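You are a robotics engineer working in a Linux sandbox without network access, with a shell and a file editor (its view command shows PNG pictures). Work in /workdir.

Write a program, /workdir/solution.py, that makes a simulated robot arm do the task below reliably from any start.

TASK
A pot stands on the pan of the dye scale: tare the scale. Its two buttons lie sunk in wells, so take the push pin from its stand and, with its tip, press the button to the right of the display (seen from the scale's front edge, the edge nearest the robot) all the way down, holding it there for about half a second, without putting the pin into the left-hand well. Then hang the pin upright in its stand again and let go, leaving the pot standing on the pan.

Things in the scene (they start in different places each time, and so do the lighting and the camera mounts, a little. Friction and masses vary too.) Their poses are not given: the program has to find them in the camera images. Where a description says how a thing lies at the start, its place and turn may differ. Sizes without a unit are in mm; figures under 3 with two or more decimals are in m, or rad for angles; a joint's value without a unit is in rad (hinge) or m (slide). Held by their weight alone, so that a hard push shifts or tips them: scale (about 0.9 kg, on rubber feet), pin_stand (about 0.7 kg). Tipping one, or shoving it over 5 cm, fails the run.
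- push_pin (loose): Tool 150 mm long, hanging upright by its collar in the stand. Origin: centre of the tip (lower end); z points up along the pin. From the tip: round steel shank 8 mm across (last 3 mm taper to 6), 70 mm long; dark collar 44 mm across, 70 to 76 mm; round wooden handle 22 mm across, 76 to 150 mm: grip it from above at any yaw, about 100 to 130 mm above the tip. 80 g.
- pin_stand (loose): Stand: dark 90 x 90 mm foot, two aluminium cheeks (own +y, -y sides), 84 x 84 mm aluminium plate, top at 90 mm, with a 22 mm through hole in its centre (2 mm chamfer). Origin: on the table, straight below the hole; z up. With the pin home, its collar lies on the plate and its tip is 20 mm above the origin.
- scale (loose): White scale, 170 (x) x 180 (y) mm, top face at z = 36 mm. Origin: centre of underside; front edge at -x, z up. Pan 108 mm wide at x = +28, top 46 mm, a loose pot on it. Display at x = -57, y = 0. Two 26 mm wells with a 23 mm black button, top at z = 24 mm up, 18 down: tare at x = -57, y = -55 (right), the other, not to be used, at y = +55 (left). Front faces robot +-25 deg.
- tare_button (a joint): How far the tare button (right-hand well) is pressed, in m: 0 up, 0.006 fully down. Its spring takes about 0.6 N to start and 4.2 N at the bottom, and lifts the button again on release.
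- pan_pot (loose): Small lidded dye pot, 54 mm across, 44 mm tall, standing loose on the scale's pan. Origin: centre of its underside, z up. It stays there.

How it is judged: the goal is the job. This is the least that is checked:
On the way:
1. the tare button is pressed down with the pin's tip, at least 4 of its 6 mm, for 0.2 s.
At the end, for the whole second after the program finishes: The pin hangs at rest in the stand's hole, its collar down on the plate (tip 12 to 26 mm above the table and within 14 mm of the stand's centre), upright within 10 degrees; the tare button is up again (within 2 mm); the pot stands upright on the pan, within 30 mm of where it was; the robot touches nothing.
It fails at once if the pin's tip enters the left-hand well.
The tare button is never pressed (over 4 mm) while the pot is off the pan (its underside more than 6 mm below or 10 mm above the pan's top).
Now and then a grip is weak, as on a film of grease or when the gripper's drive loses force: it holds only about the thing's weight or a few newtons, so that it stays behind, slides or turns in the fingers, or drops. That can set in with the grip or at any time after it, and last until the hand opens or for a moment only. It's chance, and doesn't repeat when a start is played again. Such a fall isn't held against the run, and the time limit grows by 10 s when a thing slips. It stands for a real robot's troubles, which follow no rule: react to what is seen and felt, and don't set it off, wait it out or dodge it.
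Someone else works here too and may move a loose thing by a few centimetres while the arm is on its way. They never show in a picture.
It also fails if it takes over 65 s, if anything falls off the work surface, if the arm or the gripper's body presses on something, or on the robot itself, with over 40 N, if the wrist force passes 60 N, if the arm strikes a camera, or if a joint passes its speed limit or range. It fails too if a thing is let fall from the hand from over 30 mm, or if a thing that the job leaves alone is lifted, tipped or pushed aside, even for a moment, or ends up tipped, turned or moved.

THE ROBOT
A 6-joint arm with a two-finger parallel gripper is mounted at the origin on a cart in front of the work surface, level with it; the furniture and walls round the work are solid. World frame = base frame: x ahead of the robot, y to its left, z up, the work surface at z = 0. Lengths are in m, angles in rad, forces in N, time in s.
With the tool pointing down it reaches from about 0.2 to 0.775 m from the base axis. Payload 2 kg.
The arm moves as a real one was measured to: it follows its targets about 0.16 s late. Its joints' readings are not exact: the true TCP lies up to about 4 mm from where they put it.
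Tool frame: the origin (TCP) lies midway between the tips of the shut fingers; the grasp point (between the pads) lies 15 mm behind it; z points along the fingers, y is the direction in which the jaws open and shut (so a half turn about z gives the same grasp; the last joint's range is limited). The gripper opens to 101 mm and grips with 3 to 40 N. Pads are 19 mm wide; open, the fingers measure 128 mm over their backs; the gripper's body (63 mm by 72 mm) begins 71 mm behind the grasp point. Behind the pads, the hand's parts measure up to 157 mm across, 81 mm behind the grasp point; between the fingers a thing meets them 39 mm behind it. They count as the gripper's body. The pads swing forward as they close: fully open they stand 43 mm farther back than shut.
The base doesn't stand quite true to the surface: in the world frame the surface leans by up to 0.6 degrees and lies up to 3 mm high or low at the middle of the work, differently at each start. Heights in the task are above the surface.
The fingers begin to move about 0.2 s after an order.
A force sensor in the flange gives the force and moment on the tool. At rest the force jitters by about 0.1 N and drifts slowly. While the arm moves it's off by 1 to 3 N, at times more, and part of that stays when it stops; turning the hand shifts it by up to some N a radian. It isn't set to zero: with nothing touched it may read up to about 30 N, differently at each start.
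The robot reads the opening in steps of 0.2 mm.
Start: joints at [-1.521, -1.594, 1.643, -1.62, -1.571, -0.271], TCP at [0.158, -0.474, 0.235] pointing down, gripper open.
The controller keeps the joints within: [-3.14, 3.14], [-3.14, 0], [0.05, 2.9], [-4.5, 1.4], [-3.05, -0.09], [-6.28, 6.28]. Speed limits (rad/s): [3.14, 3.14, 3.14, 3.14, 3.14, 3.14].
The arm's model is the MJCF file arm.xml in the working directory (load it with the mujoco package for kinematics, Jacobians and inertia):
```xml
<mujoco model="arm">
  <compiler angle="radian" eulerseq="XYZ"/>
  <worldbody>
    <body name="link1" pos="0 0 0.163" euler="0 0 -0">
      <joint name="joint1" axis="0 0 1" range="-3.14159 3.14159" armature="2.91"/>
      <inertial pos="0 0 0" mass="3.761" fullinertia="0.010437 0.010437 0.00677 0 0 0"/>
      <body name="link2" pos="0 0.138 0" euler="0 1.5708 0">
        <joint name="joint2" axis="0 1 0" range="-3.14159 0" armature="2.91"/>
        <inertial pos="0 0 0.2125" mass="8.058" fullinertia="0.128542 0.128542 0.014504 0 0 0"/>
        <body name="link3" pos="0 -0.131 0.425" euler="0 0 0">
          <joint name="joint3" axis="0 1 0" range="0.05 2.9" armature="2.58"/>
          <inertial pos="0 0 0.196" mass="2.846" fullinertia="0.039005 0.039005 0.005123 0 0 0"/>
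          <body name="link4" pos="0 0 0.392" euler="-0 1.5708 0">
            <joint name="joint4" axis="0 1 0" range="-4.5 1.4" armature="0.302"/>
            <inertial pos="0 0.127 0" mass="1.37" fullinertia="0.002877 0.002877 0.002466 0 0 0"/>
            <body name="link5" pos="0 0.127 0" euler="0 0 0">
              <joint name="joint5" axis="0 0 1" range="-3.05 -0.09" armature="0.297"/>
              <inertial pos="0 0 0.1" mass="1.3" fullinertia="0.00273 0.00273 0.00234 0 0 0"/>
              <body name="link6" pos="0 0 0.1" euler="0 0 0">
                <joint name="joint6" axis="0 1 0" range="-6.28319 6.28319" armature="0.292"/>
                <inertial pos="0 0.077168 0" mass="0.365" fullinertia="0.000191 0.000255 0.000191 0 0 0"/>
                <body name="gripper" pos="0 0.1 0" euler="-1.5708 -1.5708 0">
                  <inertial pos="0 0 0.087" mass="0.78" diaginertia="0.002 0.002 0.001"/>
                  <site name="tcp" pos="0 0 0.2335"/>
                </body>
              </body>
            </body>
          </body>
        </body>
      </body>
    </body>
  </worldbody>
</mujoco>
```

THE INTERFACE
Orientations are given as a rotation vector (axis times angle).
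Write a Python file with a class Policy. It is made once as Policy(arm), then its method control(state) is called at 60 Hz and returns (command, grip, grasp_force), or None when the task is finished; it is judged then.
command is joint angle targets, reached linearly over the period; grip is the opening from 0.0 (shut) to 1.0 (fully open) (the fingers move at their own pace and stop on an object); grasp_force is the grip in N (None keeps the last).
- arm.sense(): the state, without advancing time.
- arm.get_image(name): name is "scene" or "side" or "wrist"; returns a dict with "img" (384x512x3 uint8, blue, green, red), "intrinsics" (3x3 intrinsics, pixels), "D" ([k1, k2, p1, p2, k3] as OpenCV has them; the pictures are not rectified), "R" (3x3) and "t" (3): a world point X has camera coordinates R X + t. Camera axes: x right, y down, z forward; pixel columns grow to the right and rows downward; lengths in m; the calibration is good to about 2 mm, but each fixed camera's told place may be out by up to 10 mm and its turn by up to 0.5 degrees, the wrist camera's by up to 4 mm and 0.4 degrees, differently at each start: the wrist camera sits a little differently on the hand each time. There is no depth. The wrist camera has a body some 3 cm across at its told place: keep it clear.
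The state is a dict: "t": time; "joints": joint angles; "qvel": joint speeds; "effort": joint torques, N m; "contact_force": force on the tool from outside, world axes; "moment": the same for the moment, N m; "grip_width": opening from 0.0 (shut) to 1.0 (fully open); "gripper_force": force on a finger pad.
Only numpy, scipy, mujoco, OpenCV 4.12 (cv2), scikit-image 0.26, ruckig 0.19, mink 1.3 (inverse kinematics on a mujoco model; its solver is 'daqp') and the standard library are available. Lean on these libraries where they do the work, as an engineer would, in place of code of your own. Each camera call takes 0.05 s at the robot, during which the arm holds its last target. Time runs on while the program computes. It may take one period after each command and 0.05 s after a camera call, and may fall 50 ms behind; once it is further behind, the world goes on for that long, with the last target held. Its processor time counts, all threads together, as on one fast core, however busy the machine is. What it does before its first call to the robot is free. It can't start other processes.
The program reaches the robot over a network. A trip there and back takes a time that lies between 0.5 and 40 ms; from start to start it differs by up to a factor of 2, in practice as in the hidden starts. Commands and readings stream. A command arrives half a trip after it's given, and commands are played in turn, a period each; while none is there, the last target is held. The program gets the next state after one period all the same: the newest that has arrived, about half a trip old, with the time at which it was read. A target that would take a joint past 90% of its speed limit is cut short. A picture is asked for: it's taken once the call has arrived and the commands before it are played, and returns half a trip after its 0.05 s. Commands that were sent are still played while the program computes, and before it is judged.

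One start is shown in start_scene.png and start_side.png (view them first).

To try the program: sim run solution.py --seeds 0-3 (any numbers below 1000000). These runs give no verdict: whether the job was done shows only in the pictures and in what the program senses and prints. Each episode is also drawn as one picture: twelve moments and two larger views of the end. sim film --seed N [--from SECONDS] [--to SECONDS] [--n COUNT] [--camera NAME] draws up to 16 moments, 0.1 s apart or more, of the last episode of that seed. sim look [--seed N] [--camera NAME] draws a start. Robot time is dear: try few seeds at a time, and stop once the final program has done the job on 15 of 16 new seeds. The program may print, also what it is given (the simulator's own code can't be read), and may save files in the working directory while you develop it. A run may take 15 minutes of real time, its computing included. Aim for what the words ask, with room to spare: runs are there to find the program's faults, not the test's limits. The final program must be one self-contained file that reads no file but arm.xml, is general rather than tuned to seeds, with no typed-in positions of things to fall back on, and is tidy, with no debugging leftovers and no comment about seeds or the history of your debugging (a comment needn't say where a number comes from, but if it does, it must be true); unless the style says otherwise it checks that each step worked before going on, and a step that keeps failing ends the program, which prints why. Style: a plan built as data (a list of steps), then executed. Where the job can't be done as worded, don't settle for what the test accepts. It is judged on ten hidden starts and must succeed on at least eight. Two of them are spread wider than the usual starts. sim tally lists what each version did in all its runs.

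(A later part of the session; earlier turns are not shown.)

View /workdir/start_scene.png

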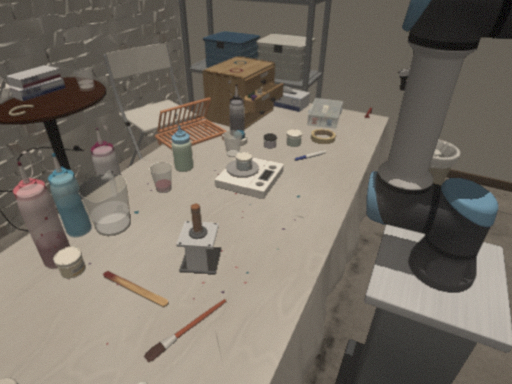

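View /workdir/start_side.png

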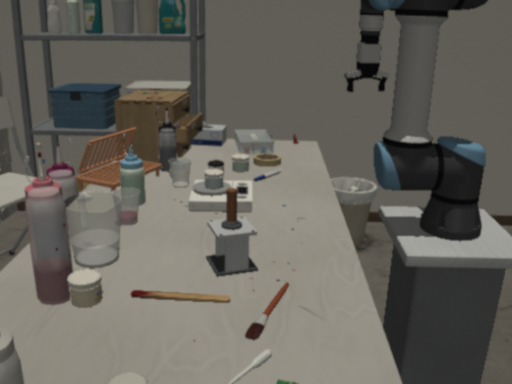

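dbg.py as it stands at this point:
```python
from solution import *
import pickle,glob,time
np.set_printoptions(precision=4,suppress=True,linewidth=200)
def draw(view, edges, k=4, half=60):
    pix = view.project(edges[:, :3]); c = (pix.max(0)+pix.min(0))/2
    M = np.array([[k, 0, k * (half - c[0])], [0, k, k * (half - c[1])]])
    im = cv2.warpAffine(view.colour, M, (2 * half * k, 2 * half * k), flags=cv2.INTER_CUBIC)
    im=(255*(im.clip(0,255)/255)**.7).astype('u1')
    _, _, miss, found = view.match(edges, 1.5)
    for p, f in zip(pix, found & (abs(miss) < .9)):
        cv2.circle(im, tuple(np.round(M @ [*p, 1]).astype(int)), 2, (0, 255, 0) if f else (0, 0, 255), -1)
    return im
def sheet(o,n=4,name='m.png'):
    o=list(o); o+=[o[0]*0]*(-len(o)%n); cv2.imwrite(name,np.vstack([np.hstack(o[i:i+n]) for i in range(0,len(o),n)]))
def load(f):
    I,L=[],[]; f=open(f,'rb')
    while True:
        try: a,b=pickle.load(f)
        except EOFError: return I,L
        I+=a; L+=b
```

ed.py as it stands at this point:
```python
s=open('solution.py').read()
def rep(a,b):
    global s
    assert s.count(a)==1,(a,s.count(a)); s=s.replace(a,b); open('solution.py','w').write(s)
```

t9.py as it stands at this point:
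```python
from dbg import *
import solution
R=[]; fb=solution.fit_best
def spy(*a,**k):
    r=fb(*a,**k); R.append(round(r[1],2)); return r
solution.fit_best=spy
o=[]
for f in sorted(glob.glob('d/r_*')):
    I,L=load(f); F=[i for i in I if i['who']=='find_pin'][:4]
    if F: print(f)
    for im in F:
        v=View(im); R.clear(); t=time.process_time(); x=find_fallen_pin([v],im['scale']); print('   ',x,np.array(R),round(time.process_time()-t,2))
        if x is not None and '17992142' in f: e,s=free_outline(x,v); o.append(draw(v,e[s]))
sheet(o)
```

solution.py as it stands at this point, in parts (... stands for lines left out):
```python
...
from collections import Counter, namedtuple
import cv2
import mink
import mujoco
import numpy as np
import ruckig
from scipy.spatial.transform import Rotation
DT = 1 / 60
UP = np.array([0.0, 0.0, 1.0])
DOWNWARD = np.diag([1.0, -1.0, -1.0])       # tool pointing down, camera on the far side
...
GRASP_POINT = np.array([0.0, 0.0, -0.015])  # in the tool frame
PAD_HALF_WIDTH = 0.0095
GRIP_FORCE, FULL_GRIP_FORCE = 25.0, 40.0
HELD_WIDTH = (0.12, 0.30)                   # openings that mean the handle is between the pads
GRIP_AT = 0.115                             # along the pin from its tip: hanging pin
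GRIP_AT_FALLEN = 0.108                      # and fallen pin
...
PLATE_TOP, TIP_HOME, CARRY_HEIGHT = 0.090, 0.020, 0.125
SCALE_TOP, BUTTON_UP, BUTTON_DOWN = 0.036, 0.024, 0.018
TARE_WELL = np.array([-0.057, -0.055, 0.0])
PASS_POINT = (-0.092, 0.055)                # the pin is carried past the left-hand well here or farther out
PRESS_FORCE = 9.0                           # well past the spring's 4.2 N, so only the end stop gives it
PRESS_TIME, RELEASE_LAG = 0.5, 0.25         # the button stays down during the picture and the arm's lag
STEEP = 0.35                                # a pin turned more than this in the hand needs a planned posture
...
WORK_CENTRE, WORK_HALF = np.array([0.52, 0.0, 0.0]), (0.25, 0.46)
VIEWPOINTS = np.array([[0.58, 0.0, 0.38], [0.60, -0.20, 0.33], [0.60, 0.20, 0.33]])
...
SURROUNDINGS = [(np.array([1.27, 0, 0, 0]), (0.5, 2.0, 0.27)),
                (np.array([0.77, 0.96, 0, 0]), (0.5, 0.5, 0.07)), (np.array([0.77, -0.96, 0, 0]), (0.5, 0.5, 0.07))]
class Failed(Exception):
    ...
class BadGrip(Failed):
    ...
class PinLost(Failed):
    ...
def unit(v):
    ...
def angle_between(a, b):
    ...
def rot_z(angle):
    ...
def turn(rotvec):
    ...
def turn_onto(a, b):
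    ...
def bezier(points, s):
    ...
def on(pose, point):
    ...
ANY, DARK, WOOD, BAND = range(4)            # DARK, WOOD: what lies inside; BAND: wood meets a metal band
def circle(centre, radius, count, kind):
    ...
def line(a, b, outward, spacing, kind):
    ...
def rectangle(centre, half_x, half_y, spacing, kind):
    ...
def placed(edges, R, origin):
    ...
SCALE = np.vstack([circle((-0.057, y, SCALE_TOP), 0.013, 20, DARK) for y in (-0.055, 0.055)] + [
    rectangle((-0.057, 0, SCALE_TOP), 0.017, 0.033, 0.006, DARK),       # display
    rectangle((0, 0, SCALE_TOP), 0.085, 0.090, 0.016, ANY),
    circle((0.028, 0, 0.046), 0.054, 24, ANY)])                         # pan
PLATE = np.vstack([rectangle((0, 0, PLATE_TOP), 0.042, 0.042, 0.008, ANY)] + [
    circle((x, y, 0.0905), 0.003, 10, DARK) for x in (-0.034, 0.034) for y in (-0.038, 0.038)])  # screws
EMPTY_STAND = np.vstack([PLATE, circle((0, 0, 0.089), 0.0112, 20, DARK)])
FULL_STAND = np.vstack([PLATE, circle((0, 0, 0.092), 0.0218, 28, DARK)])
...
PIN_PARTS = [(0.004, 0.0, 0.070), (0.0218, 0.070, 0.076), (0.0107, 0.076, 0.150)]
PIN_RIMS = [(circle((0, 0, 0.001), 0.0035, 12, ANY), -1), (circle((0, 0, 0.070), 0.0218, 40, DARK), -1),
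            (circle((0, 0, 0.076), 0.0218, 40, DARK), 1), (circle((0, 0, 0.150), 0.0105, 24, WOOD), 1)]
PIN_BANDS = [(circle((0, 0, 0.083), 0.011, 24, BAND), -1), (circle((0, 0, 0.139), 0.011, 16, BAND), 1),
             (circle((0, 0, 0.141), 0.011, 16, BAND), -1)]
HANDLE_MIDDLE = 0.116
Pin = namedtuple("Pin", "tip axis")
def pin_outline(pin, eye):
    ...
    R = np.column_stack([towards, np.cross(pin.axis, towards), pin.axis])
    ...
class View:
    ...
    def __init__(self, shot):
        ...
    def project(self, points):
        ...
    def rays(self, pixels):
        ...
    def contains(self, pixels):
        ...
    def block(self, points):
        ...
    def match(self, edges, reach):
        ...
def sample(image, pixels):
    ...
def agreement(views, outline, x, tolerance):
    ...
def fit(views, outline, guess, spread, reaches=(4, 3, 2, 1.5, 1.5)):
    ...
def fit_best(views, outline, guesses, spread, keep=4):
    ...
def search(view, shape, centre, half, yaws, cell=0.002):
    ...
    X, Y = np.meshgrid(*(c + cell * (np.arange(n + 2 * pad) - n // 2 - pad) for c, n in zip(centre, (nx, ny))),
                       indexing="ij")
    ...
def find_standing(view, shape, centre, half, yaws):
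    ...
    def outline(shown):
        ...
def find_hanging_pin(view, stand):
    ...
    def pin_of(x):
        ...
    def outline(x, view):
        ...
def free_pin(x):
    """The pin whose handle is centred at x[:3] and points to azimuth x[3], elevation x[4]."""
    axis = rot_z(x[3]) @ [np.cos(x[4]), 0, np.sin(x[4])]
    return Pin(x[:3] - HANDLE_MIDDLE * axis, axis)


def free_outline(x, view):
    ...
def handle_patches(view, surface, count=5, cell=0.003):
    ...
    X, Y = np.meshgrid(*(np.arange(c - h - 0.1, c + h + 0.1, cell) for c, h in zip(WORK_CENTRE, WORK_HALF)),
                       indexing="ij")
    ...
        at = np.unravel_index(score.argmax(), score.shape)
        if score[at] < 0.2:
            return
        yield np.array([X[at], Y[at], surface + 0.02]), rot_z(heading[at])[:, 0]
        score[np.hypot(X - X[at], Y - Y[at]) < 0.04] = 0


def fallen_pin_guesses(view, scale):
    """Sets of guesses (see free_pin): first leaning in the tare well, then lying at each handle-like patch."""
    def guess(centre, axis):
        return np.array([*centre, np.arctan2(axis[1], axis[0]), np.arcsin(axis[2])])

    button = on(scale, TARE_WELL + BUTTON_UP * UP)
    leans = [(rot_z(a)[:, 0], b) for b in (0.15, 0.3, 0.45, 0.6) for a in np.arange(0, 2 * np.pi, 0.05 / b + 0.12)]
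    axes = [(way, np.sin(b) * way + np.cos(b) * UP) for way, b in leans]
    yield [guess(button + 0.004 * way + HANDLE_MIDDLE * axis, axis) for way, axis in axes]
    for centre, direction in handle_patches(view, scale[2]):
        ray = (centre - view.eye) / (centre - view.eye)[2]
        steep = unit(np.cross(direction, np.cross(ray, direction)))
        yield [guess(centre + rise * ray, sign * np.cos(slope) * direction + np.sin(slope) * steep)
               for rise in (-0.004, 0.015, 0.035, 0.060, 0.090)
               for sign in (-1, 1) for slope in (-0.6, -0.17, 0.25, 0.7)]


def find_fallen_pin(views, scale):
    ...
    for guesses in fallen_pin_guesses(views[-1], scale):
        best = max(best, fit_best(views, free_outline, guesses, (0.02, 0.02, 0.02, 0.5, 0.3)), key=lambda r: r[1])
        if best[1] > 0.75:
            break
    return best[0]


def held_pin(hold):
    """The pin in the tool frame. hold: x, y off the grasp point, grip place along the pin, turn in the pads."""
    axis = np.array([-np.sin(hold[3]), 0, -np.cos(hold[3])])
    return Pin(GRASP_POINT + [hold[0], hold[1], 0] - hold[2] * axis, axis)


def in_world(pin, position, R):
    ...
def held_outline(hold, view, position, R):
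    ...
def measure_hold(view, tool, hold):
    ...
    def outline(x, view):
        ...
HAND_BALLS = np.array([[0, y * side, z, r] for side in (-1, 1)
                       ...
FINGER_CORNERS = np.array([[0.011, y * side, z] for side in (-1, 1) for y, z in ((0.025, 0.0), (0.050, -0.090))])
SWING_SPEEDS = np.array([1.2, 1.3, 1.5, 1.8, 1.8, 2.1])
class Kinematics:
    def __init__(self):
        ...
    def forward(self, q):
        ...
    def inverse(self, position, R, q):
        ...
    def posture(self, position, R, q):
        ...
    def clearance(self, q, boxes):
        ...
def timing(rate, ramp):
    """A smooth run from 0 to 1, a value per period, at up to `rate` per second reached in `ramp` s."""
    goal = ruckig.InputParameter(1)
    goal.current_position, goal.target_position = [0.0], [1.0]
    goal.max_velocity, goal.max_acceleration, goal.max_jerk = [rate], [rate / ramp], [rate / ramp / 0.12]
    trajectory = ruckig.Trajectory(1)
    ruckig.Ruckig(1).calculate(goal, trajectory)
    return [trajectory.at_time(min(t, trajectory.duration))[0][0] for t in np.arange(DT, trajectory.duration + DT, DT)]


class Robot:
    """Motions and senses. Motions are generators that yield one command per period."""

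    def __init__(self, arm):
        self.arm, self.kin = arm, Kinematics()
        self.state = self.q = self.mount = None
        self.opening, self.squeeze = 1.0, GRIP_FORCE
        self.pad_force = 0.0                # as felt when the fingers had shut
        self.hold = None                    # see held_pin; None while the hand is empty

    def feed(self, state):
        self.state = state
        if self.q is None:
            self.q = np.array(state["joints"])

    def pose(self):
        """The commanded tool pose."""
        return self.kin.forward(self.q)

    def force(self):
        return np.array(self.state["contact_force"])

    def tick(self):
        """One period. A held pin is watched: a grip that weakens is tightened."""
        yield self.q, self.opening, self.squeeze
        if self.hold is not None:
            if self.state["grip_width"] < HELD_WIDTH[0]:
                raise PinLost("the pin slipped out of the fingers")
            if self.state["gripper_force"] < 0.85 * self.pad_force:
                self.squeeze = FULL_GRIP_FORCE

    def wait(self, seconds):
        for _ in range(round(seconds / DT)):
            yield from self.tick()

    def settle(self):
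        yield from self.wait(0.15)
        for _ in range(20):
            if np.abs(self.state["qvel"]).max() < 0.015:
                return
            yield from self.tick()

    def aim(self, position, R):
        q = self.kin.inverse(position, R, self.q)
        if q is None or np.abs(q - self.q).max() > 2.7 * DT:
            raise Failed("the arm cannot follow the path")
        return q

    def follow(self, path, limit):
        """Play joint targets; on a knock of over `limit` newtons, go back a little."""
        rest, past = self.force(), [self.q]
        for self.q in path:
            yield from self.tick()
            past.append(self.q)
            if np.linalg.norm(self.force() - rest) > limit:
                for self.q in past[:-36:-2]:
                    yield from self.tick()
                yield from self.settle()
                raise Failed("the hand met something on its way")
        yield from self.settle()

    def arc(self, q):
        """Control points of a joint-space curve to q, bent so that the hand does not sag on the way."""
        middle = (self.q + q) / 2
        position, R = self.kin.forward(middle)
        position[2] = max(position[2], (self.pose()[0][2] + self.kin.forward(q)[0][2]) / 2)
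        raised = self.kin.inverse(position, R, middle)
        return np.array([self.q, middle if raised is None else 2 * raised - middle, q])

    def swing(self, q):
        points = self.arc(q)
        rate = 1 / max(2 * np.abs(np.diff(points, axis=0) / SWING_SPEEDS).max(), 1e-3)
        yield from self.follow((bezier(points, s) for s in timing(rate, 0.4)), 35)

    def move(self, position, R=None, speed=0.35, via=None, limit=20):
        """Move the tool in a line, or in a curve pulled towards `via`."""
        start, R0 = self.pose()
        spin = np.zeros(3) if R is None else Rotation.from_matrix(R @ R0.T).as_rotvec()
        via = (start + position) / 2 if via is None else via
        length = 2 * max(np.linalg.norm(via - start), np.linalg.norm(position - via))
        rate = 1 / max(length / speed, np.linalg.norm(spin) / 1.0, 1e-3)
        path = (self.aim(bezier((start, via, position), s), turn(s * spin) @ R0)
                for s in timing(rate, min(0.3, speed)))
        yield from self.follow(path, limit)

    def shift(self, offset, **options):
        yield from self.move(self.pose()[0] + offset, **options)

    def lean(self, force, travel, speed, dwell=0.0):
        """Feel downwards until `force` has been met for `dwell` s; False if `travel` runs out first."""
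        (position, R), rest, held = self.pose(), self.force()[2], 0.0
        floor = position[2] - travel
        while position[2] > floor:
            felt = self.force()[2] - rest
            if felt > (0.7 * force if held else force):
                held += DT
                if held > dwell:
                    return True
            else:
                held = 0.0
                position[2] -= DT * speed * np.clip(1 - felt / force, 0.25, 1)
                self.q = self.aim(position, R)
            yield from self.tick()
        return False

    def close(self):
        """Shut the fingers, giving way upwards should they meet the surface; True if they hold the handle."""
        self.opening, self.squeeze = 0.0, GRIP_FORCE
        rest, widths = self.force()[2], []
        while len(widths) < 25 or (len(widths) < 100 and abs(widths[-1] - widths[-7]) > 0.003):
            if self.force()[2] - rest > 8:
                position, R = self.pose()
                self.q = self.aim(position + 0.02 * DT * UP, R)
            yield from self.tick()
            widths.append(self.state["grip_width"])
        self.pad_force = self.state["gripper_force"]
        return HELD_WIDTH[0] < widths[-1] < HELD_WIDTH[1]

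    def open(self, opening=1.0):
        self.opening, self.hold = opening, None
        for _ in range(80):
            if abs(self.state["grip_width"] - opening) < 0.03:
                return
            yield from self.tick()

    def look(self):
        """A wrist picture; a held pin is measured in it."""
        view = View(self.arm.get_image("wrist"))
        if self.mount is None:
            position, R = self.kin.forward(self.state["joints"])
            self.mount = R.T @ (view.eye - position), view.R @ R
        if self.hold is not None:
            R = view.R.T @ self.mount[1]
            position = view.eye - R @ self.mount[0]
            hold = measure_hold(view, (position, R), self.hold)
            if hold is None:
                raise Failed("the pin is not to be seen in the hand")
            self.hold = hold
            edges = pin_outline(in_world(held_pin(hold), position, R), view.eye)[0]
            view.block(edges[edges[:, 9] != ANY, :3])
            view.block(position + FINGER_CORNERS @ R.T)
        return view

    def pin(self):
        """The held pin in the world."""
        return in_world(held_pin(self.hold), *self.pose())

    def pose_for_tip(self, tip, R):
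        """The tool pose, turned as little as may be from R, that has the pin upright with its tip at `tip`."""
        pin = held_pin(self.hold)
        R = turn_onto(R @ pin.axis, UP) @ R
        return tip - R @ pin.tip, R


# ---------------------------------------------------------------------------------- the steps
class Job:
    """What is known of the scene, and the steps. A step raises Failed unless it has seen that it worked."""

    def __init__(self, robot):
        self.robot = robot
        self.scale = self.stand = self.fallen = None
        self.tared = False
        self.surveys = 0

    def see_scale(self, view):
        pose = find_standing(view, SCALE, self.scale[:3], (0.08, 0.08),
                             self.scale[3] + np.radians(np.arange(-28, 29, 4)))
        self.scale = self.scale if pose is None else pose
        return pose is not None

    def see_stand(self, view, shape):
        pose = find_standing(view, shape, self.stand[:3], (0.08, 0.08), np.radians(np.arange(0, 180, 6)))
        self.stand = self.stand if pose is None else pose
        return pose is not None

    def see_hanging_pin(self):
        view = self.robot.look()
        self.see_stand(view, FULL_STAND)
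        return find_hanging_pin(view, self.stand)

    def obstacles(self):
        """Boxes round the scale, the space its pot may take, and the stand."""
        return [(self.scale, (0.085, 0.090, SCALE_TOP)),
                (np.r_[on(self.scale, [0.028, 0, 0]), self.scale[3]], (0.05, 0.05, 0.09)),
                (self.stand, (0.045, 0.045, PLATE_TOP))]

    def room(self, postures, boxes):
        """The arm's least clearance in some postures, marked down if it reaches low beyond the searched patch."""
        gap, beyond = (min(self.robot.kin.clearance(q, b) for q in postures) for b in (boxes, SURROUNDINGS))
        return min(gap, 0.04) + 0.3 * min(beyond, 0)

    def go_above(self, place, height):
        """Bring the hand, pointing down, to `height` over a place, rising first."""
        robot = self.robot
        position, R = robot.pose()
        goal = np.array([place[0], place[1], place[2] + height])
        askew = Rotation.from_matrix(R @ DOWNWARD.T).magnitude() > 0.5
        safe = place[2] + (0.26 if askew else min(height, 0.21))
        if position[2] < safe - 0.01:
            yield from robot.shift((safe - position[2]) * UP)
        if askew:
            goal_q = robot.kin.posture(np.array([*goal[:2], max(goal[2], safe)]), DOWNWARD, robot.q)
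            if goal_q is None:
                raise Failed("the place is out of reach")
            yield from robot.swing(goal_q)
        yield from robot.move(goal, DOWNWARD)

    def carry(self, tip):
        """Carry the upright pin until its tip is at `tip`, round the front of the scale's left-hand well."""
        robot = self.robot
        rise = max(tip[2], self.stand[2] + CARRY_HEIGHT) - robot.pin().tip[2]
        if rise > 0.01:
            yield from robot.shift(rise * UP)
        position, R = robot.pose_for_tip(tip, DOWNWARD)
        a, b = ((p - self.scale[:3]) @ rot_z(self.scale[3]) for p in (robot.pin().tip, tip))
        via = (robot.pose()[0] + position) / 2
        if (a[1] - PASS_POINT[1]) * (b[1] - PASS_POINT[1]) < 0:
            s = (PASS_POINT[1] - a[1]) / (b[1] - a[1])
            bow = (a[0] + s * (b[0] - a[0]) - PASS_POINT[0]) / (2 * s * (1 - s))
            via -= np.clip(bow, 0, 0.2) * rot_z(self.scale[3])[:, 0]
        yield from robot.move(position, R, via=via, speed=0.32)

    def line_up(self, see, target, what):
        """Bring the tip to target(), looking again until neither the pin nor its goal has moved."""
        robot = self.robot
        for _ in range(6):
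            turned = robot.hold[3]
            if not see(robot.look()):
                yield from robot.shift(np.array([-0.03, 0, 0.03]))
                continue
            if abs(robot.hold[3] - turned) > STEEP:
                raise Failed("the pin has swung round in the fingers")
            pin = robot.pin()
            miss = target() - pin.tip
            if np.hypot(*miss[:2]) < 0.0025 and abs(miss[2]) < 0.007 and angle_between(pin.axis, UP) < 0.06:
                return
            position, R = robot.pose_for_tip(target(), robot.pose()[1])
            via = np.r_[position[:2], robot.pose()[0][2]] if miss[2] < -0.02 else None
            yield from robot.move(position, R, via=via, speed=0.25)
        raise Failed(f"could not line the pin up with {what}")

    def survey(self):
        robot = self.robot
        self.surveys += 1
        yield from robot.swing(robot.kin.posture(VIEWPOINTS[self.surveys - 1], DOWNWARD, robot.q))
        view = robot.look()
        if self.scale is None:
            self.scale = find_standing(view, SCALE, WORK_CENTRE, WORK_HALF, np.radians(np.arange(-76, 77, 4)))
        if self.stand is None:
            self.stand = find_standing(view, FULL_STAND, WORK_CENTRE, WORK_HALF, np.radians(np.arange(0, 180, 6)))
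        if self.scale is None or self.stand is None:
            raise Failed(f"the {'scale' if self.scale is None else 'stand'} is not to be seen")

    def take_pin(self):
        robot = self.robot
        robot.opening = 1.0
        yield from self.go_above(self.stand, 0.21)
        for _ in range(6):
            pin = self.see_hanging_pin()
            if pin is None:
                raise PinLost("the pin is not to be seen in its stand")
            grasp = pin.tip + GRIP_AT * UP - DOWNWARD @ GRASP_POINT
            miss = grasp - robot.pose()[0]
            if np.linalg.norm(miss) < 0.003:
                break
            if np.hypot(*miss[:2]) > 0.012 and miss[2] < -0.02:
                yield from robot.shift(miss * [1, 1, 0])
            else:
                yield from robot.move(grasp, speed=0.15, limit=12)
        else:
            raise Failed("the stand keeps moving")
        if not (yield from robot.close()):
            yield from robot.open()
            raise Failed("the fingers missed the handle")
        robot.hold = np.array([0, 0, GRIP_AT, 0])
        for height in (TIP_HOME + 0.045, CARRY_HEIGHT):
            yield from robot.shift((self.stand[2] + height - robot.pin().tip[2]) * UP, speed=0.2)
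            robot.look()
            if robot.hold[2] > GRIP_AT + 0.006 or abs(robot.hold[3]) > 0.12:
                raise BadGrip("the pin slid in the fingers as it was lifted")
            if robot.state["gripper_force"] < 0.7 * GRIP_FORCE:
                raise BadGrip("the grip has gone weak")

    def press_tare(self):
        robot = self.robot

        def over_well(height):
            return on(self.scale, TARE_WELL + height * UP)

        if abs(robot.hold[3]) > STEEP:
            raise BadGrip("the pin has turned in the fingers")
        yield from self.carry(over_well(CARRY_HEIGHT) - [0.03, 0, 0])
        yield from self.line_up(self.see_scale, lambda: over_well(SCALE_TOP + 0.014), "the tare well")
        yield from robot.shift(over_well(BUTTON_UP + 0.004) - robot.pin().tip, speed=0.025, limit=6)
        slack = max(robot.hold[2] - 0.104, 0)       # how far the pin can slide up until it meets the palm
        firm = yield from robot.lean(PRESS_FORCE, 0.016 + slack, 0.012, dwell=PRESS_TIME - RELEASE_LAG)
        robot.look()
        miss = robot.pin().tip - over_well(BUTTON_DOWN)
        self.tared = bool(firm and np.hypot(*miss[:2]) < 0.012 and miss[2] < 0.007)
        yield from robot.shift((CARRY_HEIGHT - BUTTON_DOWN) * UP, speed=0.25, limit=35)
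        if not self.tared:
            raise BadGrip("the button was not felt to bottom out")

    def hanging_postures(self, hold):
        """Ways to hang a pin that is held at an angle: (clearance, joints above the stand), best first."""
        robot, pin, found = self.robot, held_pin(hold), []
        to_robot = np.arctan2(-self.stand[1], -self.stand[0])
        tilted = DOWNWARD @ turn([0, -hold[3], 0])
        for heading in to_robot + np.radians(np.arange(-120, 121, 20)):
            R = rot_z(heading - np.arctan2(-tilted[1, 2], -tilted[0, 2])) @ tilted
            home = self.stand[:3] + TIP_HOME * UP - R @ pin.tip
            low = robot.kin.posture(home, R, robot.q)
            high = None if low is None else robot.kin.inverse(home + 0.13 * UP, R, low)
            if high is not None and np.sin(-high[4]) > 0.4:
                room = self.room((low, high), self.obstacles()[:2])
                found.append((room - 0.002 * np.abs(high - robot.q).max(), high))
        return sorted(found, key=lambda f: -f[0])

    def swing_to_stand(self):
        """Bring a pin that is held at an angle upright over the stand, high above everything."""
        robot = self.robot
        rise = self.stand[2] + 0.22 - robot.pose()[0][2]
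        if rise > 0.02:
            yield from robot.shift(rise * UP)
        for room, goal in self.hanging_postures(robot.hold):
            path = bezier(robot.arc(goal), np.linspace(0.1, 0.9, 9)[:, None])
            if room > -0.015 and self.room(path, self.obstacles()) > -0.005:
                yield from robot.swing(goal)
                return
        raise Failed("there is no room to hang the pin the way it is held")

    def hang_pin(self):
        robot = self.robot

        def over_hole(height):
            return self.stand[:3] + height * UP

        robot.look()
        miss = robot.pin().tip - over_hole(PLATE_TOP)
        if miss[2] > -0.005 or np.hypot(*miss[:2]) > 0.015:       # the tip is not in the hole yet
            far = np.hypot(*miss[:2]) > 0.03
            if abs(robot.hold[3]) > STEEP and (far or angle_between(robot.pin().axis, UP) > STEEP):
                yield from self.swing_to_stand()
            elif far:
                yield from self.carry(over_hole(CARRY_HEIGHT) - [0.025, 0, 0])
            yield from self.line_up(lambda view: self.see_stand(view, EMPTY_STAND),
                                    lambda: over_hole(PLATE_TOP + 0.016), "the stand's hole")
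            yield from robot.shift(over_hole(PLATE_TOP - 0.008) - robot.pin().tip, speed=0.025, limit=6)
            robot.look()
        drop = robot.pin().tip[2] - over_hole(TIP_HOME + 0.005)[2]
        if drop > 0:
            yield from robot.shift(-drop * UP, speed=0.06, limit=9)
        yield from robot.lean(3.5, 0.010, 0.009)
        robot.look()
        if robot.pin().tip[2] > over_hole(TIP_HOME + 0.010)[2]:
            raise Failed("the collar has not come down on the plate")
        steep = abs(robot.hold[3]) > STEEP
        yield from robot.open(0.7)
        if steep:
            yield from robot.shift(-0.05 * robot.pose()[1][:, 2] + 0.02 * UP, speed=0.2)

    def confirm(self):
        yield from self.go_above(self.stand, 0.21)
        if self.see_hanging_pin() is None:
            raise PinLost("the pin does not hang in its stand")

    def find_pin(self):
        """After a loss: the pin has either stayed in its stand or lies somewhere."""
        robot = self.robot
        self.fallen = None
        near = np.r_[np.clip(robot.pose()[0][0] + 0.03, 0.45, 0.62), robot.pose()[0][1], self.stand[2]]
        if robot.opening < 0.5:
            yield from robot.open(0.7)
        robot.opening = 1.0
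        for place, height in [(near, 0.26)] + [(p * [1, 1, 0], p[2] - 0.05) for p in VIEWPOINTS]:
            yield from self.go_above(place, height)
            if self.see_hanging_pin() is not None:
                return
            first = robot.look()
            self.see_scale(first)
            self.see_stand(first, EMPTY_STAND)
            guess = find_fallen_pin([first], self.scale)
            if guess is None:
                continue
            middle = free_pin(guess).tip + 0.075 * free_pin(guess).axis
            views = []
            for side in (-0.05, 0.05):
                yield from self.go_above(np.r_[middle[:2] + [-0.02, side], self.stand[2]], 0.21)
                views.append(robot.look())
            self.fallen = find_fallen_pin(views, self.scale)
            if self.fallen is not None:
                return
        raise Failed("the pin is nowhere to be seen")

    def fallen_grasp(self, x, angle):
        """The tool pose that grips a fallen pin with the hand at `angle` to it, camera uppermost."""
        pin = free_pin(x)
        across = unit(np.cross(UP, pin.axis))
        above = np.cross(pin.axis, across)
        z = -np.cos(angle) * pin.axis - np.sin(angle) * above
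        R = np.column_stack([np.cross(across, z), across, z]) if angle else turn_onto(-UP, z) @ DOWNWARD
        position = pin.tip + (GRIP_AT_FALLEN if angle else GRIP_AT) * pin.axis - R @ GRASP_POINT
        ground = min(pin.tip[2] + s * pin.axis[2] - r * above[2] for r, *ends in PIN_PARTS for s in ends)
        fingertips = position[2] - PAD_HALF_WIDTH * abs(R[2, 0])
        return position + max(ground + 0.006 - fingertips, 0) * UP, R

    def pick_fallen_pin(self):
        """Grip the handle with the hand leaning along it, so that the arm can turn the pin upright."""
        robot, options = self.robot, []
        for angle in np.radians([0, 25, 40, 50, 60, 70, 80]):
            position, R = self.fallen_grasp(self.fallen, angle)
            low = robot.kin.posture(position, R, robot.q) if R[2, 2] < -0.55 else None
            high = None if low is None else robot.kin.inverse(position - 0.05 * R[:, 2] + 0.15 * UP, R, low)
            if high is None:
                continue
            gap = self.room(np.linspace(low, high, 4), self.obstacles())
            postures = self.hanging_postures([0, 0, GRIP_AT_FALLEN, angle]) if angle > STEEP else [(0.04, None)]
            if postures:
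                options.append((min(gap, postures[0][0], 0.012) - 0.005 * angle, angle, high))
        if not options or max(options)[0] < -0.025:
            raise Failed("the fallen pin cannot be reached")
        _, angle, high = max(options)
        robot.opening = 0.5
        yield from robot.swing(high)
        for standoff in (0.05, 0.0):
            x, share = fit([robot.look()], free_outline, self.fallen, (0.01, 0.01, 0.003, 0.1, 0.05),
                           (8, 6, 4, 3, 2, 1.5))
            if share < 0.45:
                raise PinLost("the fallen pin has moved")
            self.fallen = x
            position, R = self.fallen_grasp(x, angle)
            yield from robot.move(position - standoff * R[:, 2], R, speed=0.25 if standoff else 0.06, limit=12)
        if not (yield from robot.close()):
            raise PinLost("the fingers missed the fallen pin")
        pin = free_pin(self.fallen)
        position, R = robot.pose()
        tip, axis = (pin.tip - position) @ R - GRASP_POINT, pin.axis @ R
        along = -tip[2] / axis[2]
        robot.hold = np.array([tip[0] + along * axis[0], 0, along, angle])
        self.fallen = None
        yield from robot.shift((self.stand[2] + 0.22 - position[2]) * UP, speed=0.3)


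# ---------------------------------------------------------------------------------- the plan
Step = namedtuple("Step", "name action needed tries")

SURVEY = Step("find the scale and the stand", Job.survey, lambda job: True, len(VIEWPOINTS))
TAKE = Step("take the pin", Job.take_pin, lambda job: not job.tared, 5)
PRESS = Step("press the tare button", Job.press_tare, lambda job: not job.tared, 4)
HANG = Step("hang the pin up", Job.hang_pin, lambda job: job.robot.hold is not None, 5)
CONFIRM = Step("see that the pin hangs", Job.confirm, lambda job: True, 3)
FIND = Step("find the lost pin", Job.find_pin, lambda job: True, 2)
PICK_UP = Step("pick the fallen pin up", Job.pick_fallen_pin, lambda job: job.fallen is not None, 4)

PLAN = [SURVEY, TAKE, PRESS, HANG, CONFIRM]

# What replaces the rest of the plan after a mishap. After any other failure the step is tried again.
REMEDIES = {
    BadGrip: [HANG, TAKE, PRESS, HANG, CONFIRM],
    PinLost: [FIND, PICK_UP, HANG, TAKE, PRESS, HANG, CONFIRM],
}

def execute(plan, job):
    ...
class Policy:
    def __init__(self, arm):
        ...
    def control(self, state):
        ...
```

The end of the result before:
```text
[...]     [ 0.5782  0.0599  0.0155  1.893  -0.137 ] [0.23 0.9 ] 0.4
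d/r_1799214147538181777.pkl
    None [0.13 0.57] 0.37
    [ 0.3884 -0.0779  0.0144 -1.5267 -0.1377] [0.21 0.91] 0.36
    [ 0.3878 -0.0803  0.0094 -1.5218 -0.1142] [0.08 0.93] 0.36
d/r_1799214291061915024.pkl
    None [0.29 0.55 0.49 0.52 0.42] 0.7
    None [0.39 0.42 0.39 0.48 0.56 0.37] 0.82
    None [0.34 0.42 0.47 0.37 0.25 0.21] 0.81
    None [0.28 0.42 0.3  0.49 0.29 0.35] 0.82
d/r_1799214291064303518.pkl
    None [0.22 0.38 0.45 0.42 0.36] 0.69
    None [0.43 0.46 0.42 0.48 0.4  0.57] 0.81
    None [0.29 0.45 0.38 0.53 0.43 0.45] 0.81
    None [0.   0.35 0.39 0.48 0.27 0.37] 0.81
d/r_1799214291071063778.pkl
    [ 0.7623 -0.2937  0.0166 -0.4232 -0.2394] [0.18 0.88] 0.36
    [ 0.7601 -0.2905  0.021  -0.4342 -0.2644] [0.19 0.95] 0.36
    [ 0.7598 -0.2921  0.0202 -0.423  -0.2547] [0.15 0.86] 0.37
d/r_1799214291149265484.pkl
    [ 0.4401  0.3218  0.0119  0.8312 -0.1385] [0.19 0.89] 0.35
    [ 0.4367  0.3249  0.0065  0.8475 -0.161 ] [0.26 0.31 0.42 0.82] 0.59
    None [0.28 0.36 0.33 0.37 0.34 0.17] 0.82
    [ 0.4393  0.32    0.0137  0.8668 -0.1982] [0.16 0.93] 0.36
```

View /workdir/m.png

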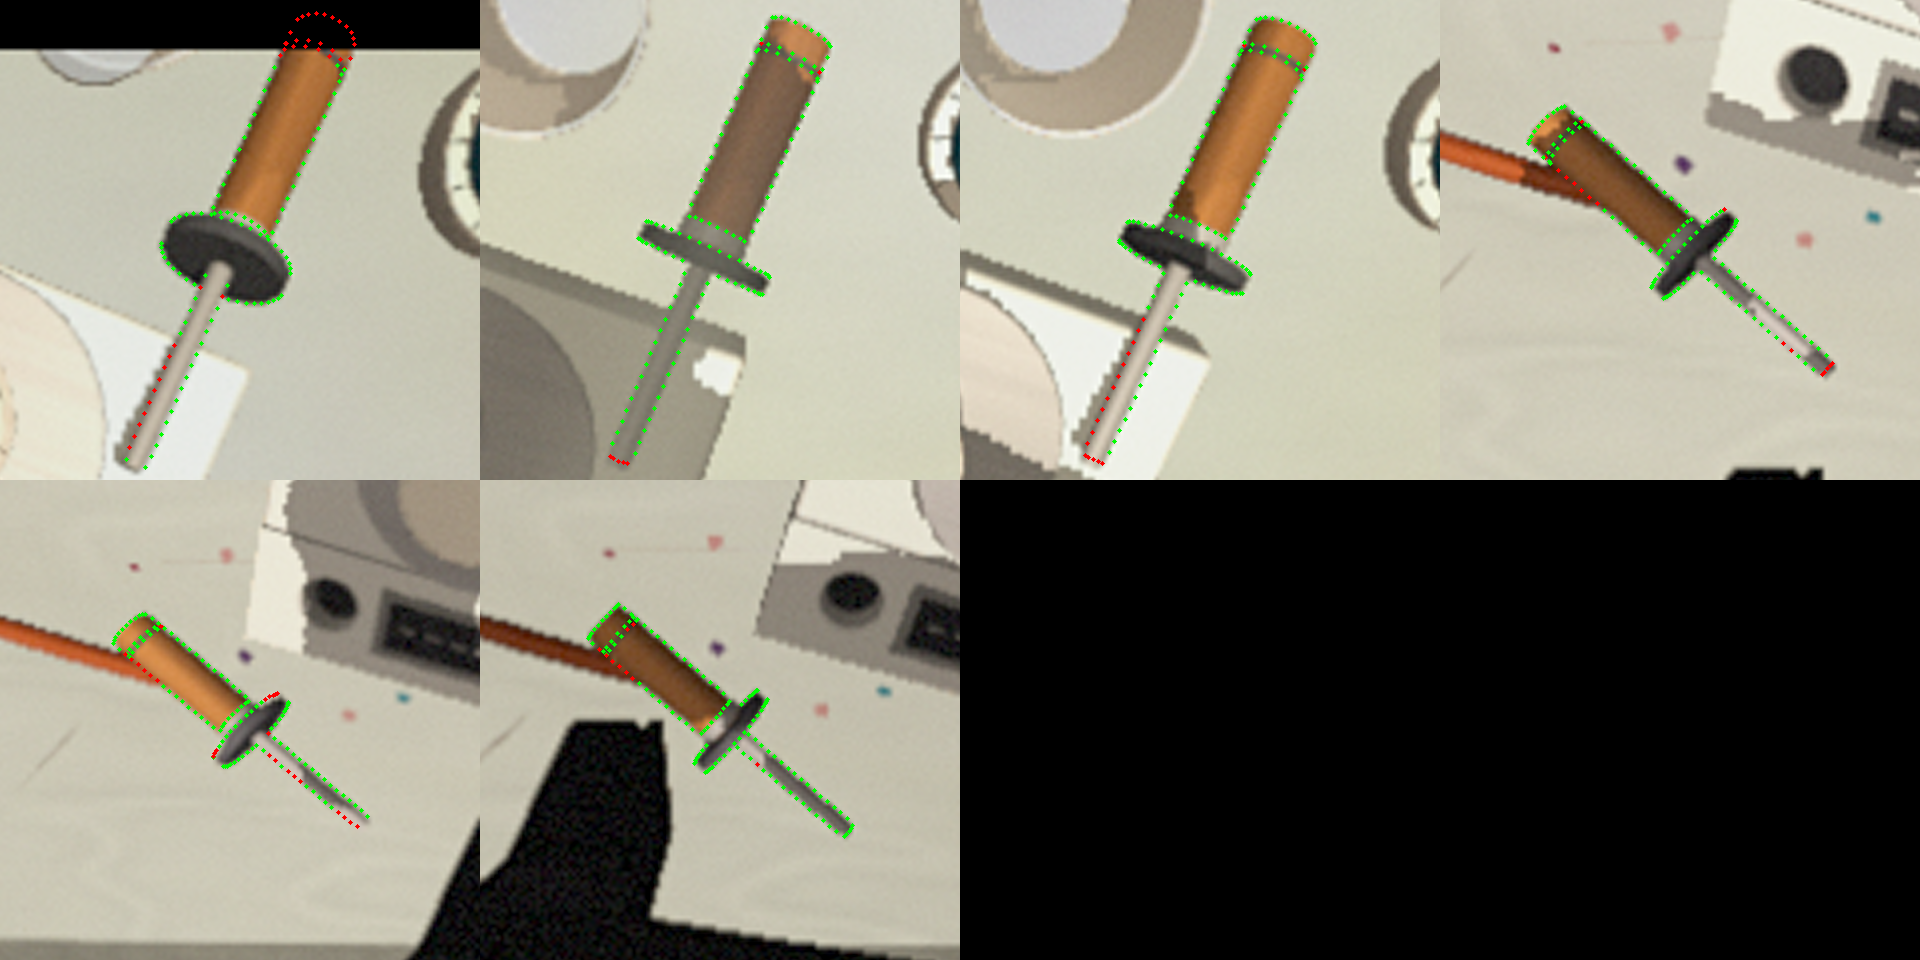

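```bash
cd /workdir; cat > t10.py <<'E'
from dbg import *
o=[]
for f in ('061915024','064303518'):
    I,L=load(glob.glob(f'd/r_*{f}.pkl')[0]); F=[i for i in I if i['who']=='find_pin'][:3]; V=[View(i) for i in F]; sc=F[1]['scale']
    b=on(sc,TARE_WELL+BUTTON_UP*UP); G=[]
    for a in np.arange(2.4,4.4,.12):
        for e in np.arange(.6,1.4,.07):
            for d in (-.008,0): G.append(np.r_[b+d*rot_z(a)[:,0]+.116*rot_z(a)@[np.cos(e),0,np.sin(e)],a,e])
    x,s=fit_best(V,free_outline,G,(.02,.02,.02,.5,.3),keep=10); print(x,s,free_pin(x).tip-b,[agreement([v],free_outline,x,.9) for v in V])
    for v in V: e,s=free_outline(x,v); o.append(draw(v,e[s]))
sheet(o,3)
E
python t10.py
```

View /workdir/m.png

```text
[ 0.5349 -0.1626  0.1502  2.9821  1.4846] 0.5803455800750371 [ 0.0079 -0.0008  0.0015] [np.float64(0.5614035087719298), np.float64(0.45081967213114754), np.float64(0.7288135593220338)]
[ 0.5142 -0.2571  0.1498  2.7223  1.565 ] 0.7963965247115796 [0.002  0.0011 0.0027] [np.float64(0.8137254901960784), np.float64(0.7619047619047619), np.float64(0.8135593220338984)]
```

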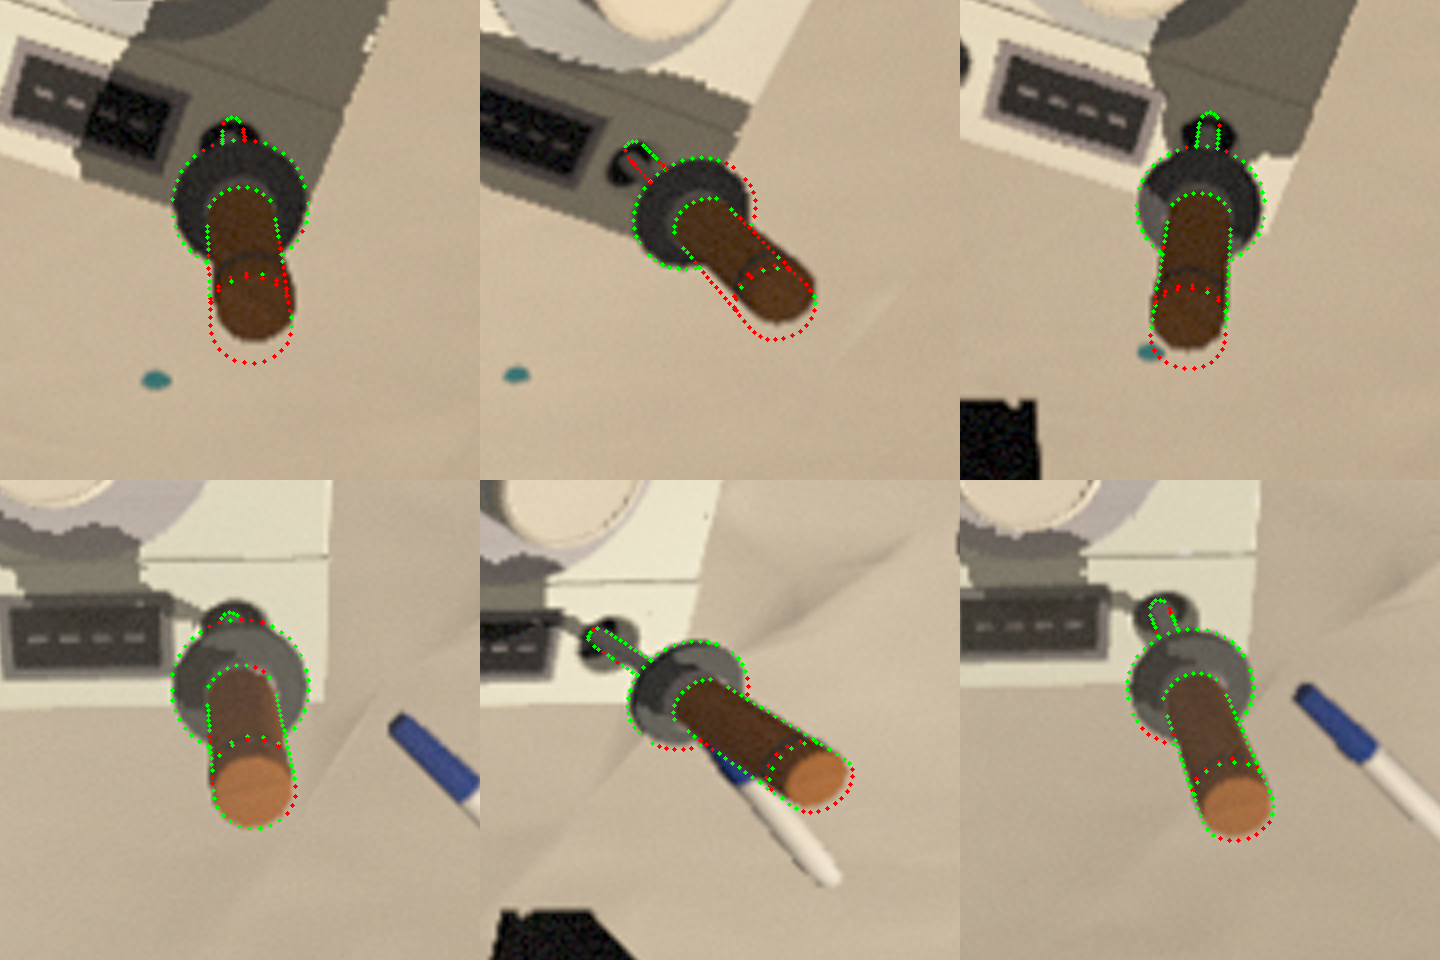

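```bash
cd /workdir; python - <<'E'
from ed import rep,s
rep('''    """The pin whose handle is centred at x[:3] and points to azimuth x[3], elevation x[4]."""
    axis = rot_z(x[3]) @ [np.cos(x[4]), 0, np.sin(x[4])]
''','''    """The pin whose handle is centred at x[:3] and points along x[3:]."""
    axis = unit(x[3:])
''')
a=s.index("def fallen_pin_guesses"); b=s.index("def held_pin(")
rep(s[a:b],'''def lying_guesses(view, point, direction, surface):
    """Pins (see free_pin) at several heights and slopes whose handle the view shows at a point, along a direction."""
    ray = (point - view.eye) / (point - view.eye)[2]
    level = unit(np.cross(np.cross(ray, direction), UP))
    steep = unit(np.cross(level, np.cross(ray, level)))
    return [np.r_[point + (surface + height - point[2]) * ray, sign * np.cos(slope) * level + np.sin(slope) * steep]
            for height in (0.016, 0.035, 0.055, 0.080, 0.110) for sign in (-1, 1) for slope in (-0.6, -0.17, 0.25, 0.7)]


def standing_guesses(scale, lost_at):
    """Pins left standing on their flat tip, in the tare well or where they were lost, or leaning in the well."""
    button = on(scale, TARE_WELL + BUTTON_UP * UP)
    ways = [rot_z(a)[:, 0] for a in np.radians(np.arange(0, 360, 15))]
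    feet = [button] + [button + 0.005 * way for way in ways[::4]]
    feet += [np.r_[lost_at[:2], scale[2] + height] for height in (0, SCALE_TOP, PLATE_TOP)]
    pins = [Pin(foot, UP) for foot in feet]
    pins += [Pin(button - back * way, unit(UP + lean * way)) for way in ways for back, lean in ((0, 0.7), (0.008, 1.3))]
    return [np.r_[pin.tip + HANDLE_MIDDLE * pin.axis, pin.axis] for pin in pins]


def find_fallen_pin(views, scale, lost_at):
    """Parameters (see free_pin) of the pin wherever it has come to rest, or None."""
    def best_of(guesses):
        return fit_best(views, free_outline, guesses, (0.02, 0.02, 0.02, 0.3, 0.3, 0.3), keep=3)

    results = [best_of(standing_guesses(scale, lost_at))]
    for point, direction in handle_patches(views[-1], scale[2]):
        if max(share for _, share in results) > 0.72:
            break
        results.append(best_of(lying_guesses(views[-1], point, direction, scale[2])))
        x, share = results[-1]
        if 0.4 < share < 0.88:
            results.append(best_of(lying_guesses(views[-1], x[:3], x[3:], scale[2])))
    x, share = max(results, key=lambda r: r[1])
    return x if share > 0.6 else None


''')
rep("find_fallen_pin([first], self.scale)","find_fallen_pin([first], self.scale, lost_at)")
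rep("find_fallen_pin(views, self.scale)","find_fallen_pin(views, self.scale, lost_at)")
rep('''        near = np.r_[np.clip(robot.pose()[0][0] + 0.03, 0.45, 0.62), robot.pose()[0][1], self.stand[2]]
''','''        lost_at = robot.pose()[0]
        near = np.array([np.clip(lost_at[0] + 0.03, 0.45, 0.62), lost_at[1], self.stand[2]])
''')
rep('''            middle = free_pin(guess).tip + 0.075 * free_pin(guess).axis
            views = []
            for side in (-0.05, 0.05):
                yield from self.go_above(np.r_[middle[:2] + [-0.02, side], self.stand[2]], 0.21)
''','''            spot = np.r_[guess[:2] - 0.04 * unit(guess[3:])[:2], self.stand[2]]
            spot[:2] *= min(1, 0.70 / np.hypot(*spot[:2]))
            views = []
            for side in (-0.05, 0.05):
                yield from self.go_above(spot + [-0.02, side, 0], max(0.21, guess[2] + 0.09))
''')
rep('''            if self.see_hanging_pin() is not None:
                return
            first = robot.look()
''','''            first = robot.look()
            if self.see_hanging_pin(first) is not None:
                return
''')
rep('''    def see_hanging_pin(self):
        view = self.robot.look()
''','''    def see_hanging_pin(self, view):
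''')
rep("pin = self.see_hanging_pin()","pin = self.see_hanging_pin(robot.look())")
rep("if self.see_hanging_pin() is None","if self.see_hanging_pin(self.robot.look()) is None")
rep("(0.01, 0.01, 0.003, 0.1, 0.05),","(0.01, 0.01, 0.003, 0.1, 0.1, 0.05),")
rep('''TAKE = Step("take the pin", Job.take_pin, lambda job: not job.tared, 5)''','''TAKE = Step("take the pin", Job.take_pin, lambda job: not job.tared and job.robot.hold is None, 5)''')
rep('''
PLAN = [SURVEY''','''HANG_IF_ASKEW = HANG._replace(needed=lambda job: job.robot.hold is not None and abs(job.robot.hold[3]) > STEEP)

PLAN = [SURVEY''')
rep("[FIND, PICK_UP, HANG, TAKE","[FIND, PICK_UP, HANG_IF_ASKEW, TAKE")
rep("robot.shift((self.stand[2] + 0.22 - position[2]) * UP, speed=0.3)","robot.shift(max(self.stand[2] + 0.22 - position[2], 0.03) * UP, speed=0.3)")
E
sed -i "s/x=find_fallen_pin(\[v\],im\['scale'\])/x=find_fallen_pin([v],im['scale'],np.array([.5,0,0]))/" t9.py; OMP_NUM_THREADS=1 python t9.py
```

```text
d/r_1799213964876132780.pkl
    [ 0.3518  0.2929  0.0056  0.7554  0.6267 -0.1757] [0.2  0.93] 0.36
    [ 0.3533  0.2944  0.0075  0.7518  0.5596 -0.0858] [0.16 0.9 ] 0.33
    [ 0.3535  0.2933  0.0094  0.7836  0.5914 -0.184 ] [0.24 0.97] 0.31
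d/r_1799213964956898241.pkl
    [ 0.383  -0.0106  0.0098 -0.1264  0.9829 -0.1305] [0.17 0.77 0.93] 0.43
    [ 0.3839 -0.0124  0.0135 -0.1371  0.9776 -0.1506] [0.21 0.86 0.86] 0.44
    [ 0.3846 -0.011   0.0121 -0.1301  0.9817 -0.1355] [0.34 0.75 0.96] 0.46
    [ 0.3855 -0.0124  0.0142 -0.1271  0.906  -0.1608] [0.11 0.6  0.82] 0.47
d/r_1799213965038983663.pkl
    None [0.23 0.42 0.38 0.34 0.37 0.44 0.39 0.45 0.42] 1.09
    None [0.21 0.46 0.35 0.29 0.36 0.42 0.45 0.29] 0.98
    None [0.22 0.43 0.38 0.35 0.35 0.44 0.38 0.27] 0.92
    None [0.22 0.45 0.37 0.35 0.35 0.43 0.36 0.28] 0.94
d/r_1799214147415464905.pkl
    [ 0.577   0.0605  0.014  -0.2701  0.9343  0.0079] [0.23 0.9 ] 0.32
    [ 0.5769  0.0618  0.0115 -0.2956  0.9463 -0.116 ] [0.37 0.74 0.89] 0.43
    [ 0.5782  0.0599  0.0155 -0.3128  0.9373 -0.1356] [0.19 0.89] 0.33
d/r_1799214147538181777.pkl
    [ 0.388  -0.0772  0.0156  0.0281 -0.9816 -0.1768] [0.17 0.54 0.91] 0.43
    [ 0.3884 -0.0779  0.0144  0.0436 -0.9863 -0.1368] [0.27 0.91] 0.34
    [ 0.3878 -0.0803  0.0094  0.0484 -0.9877 -0.1136] [0.12 0.93] 0.33
d/r_1799214291061915024.pkl
    [ 0.5351 -0.1637  0.1419 -0.013  -0.      0.9998] [0.88] 0.22
    [ 0.5338 -0.1676  0.1396 -0.016   0.0004  0.9997] [0.93] 0.24
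    [ 0.5326 -0.162   0.1396 -0.0217  0.0088  0.9995] [0.93] 0.25
    None [0.29 0.38 0.31 0.49 0.49 0.29 0.33] 0.94
d/r_1799214291064303518.pkl
    [ 0.5104 -0.2572  0.1414 -0.0165  0.0132  0.9996] [0.91] 0.23
    [ 0.5095 -0.2662  0.1367 -0.0165 -0.0115  0.9996] [0.9] 0.23
    [ 0.5093 -0.2594  0.1405 -0.0121  0.0078  0.9998] [0.92] 0.23
    None [0.07 0.36 0.38 0.49 0.42 0.28 0.39] 0.85
d/r_1799214291071063778.pkl
    [ 0.7623 -0.2937  0.0166  0.8826 -0.3975 -0.2364] [0.23 0.88] 0.36
    [ 0.7597 -0.2915  0.016   0.8416 -0.3175 -0.1549] [0.17 0.6  0.6  0.34 0.17 0.38 0.21] 0.88
    [ 0.7598 -0.2921  0.0201  0.8785 -0.3955 -0.2508] [0.19 0.86 0.86] 0.43
d/r_1799214291149265484.pkl
    [ 0.4401  0.3218  0.0119  0.6666  0.7305 -0.1377] [0.2  0.89] 0.34
    [ 0.4367  0.3249  0.0065  0.6526  0.739  -0.1599] [0.27 0.32 0.43 0.43 0.82 0.82] 0.81
    None [0.32 0.35 0.34 0.41 0.34 0.35 0.17] 0.88
    [ 0.4393  0.32    0.0137  0.6317  0.7436 -0.1957] [0.22 0.93] 0.33
```

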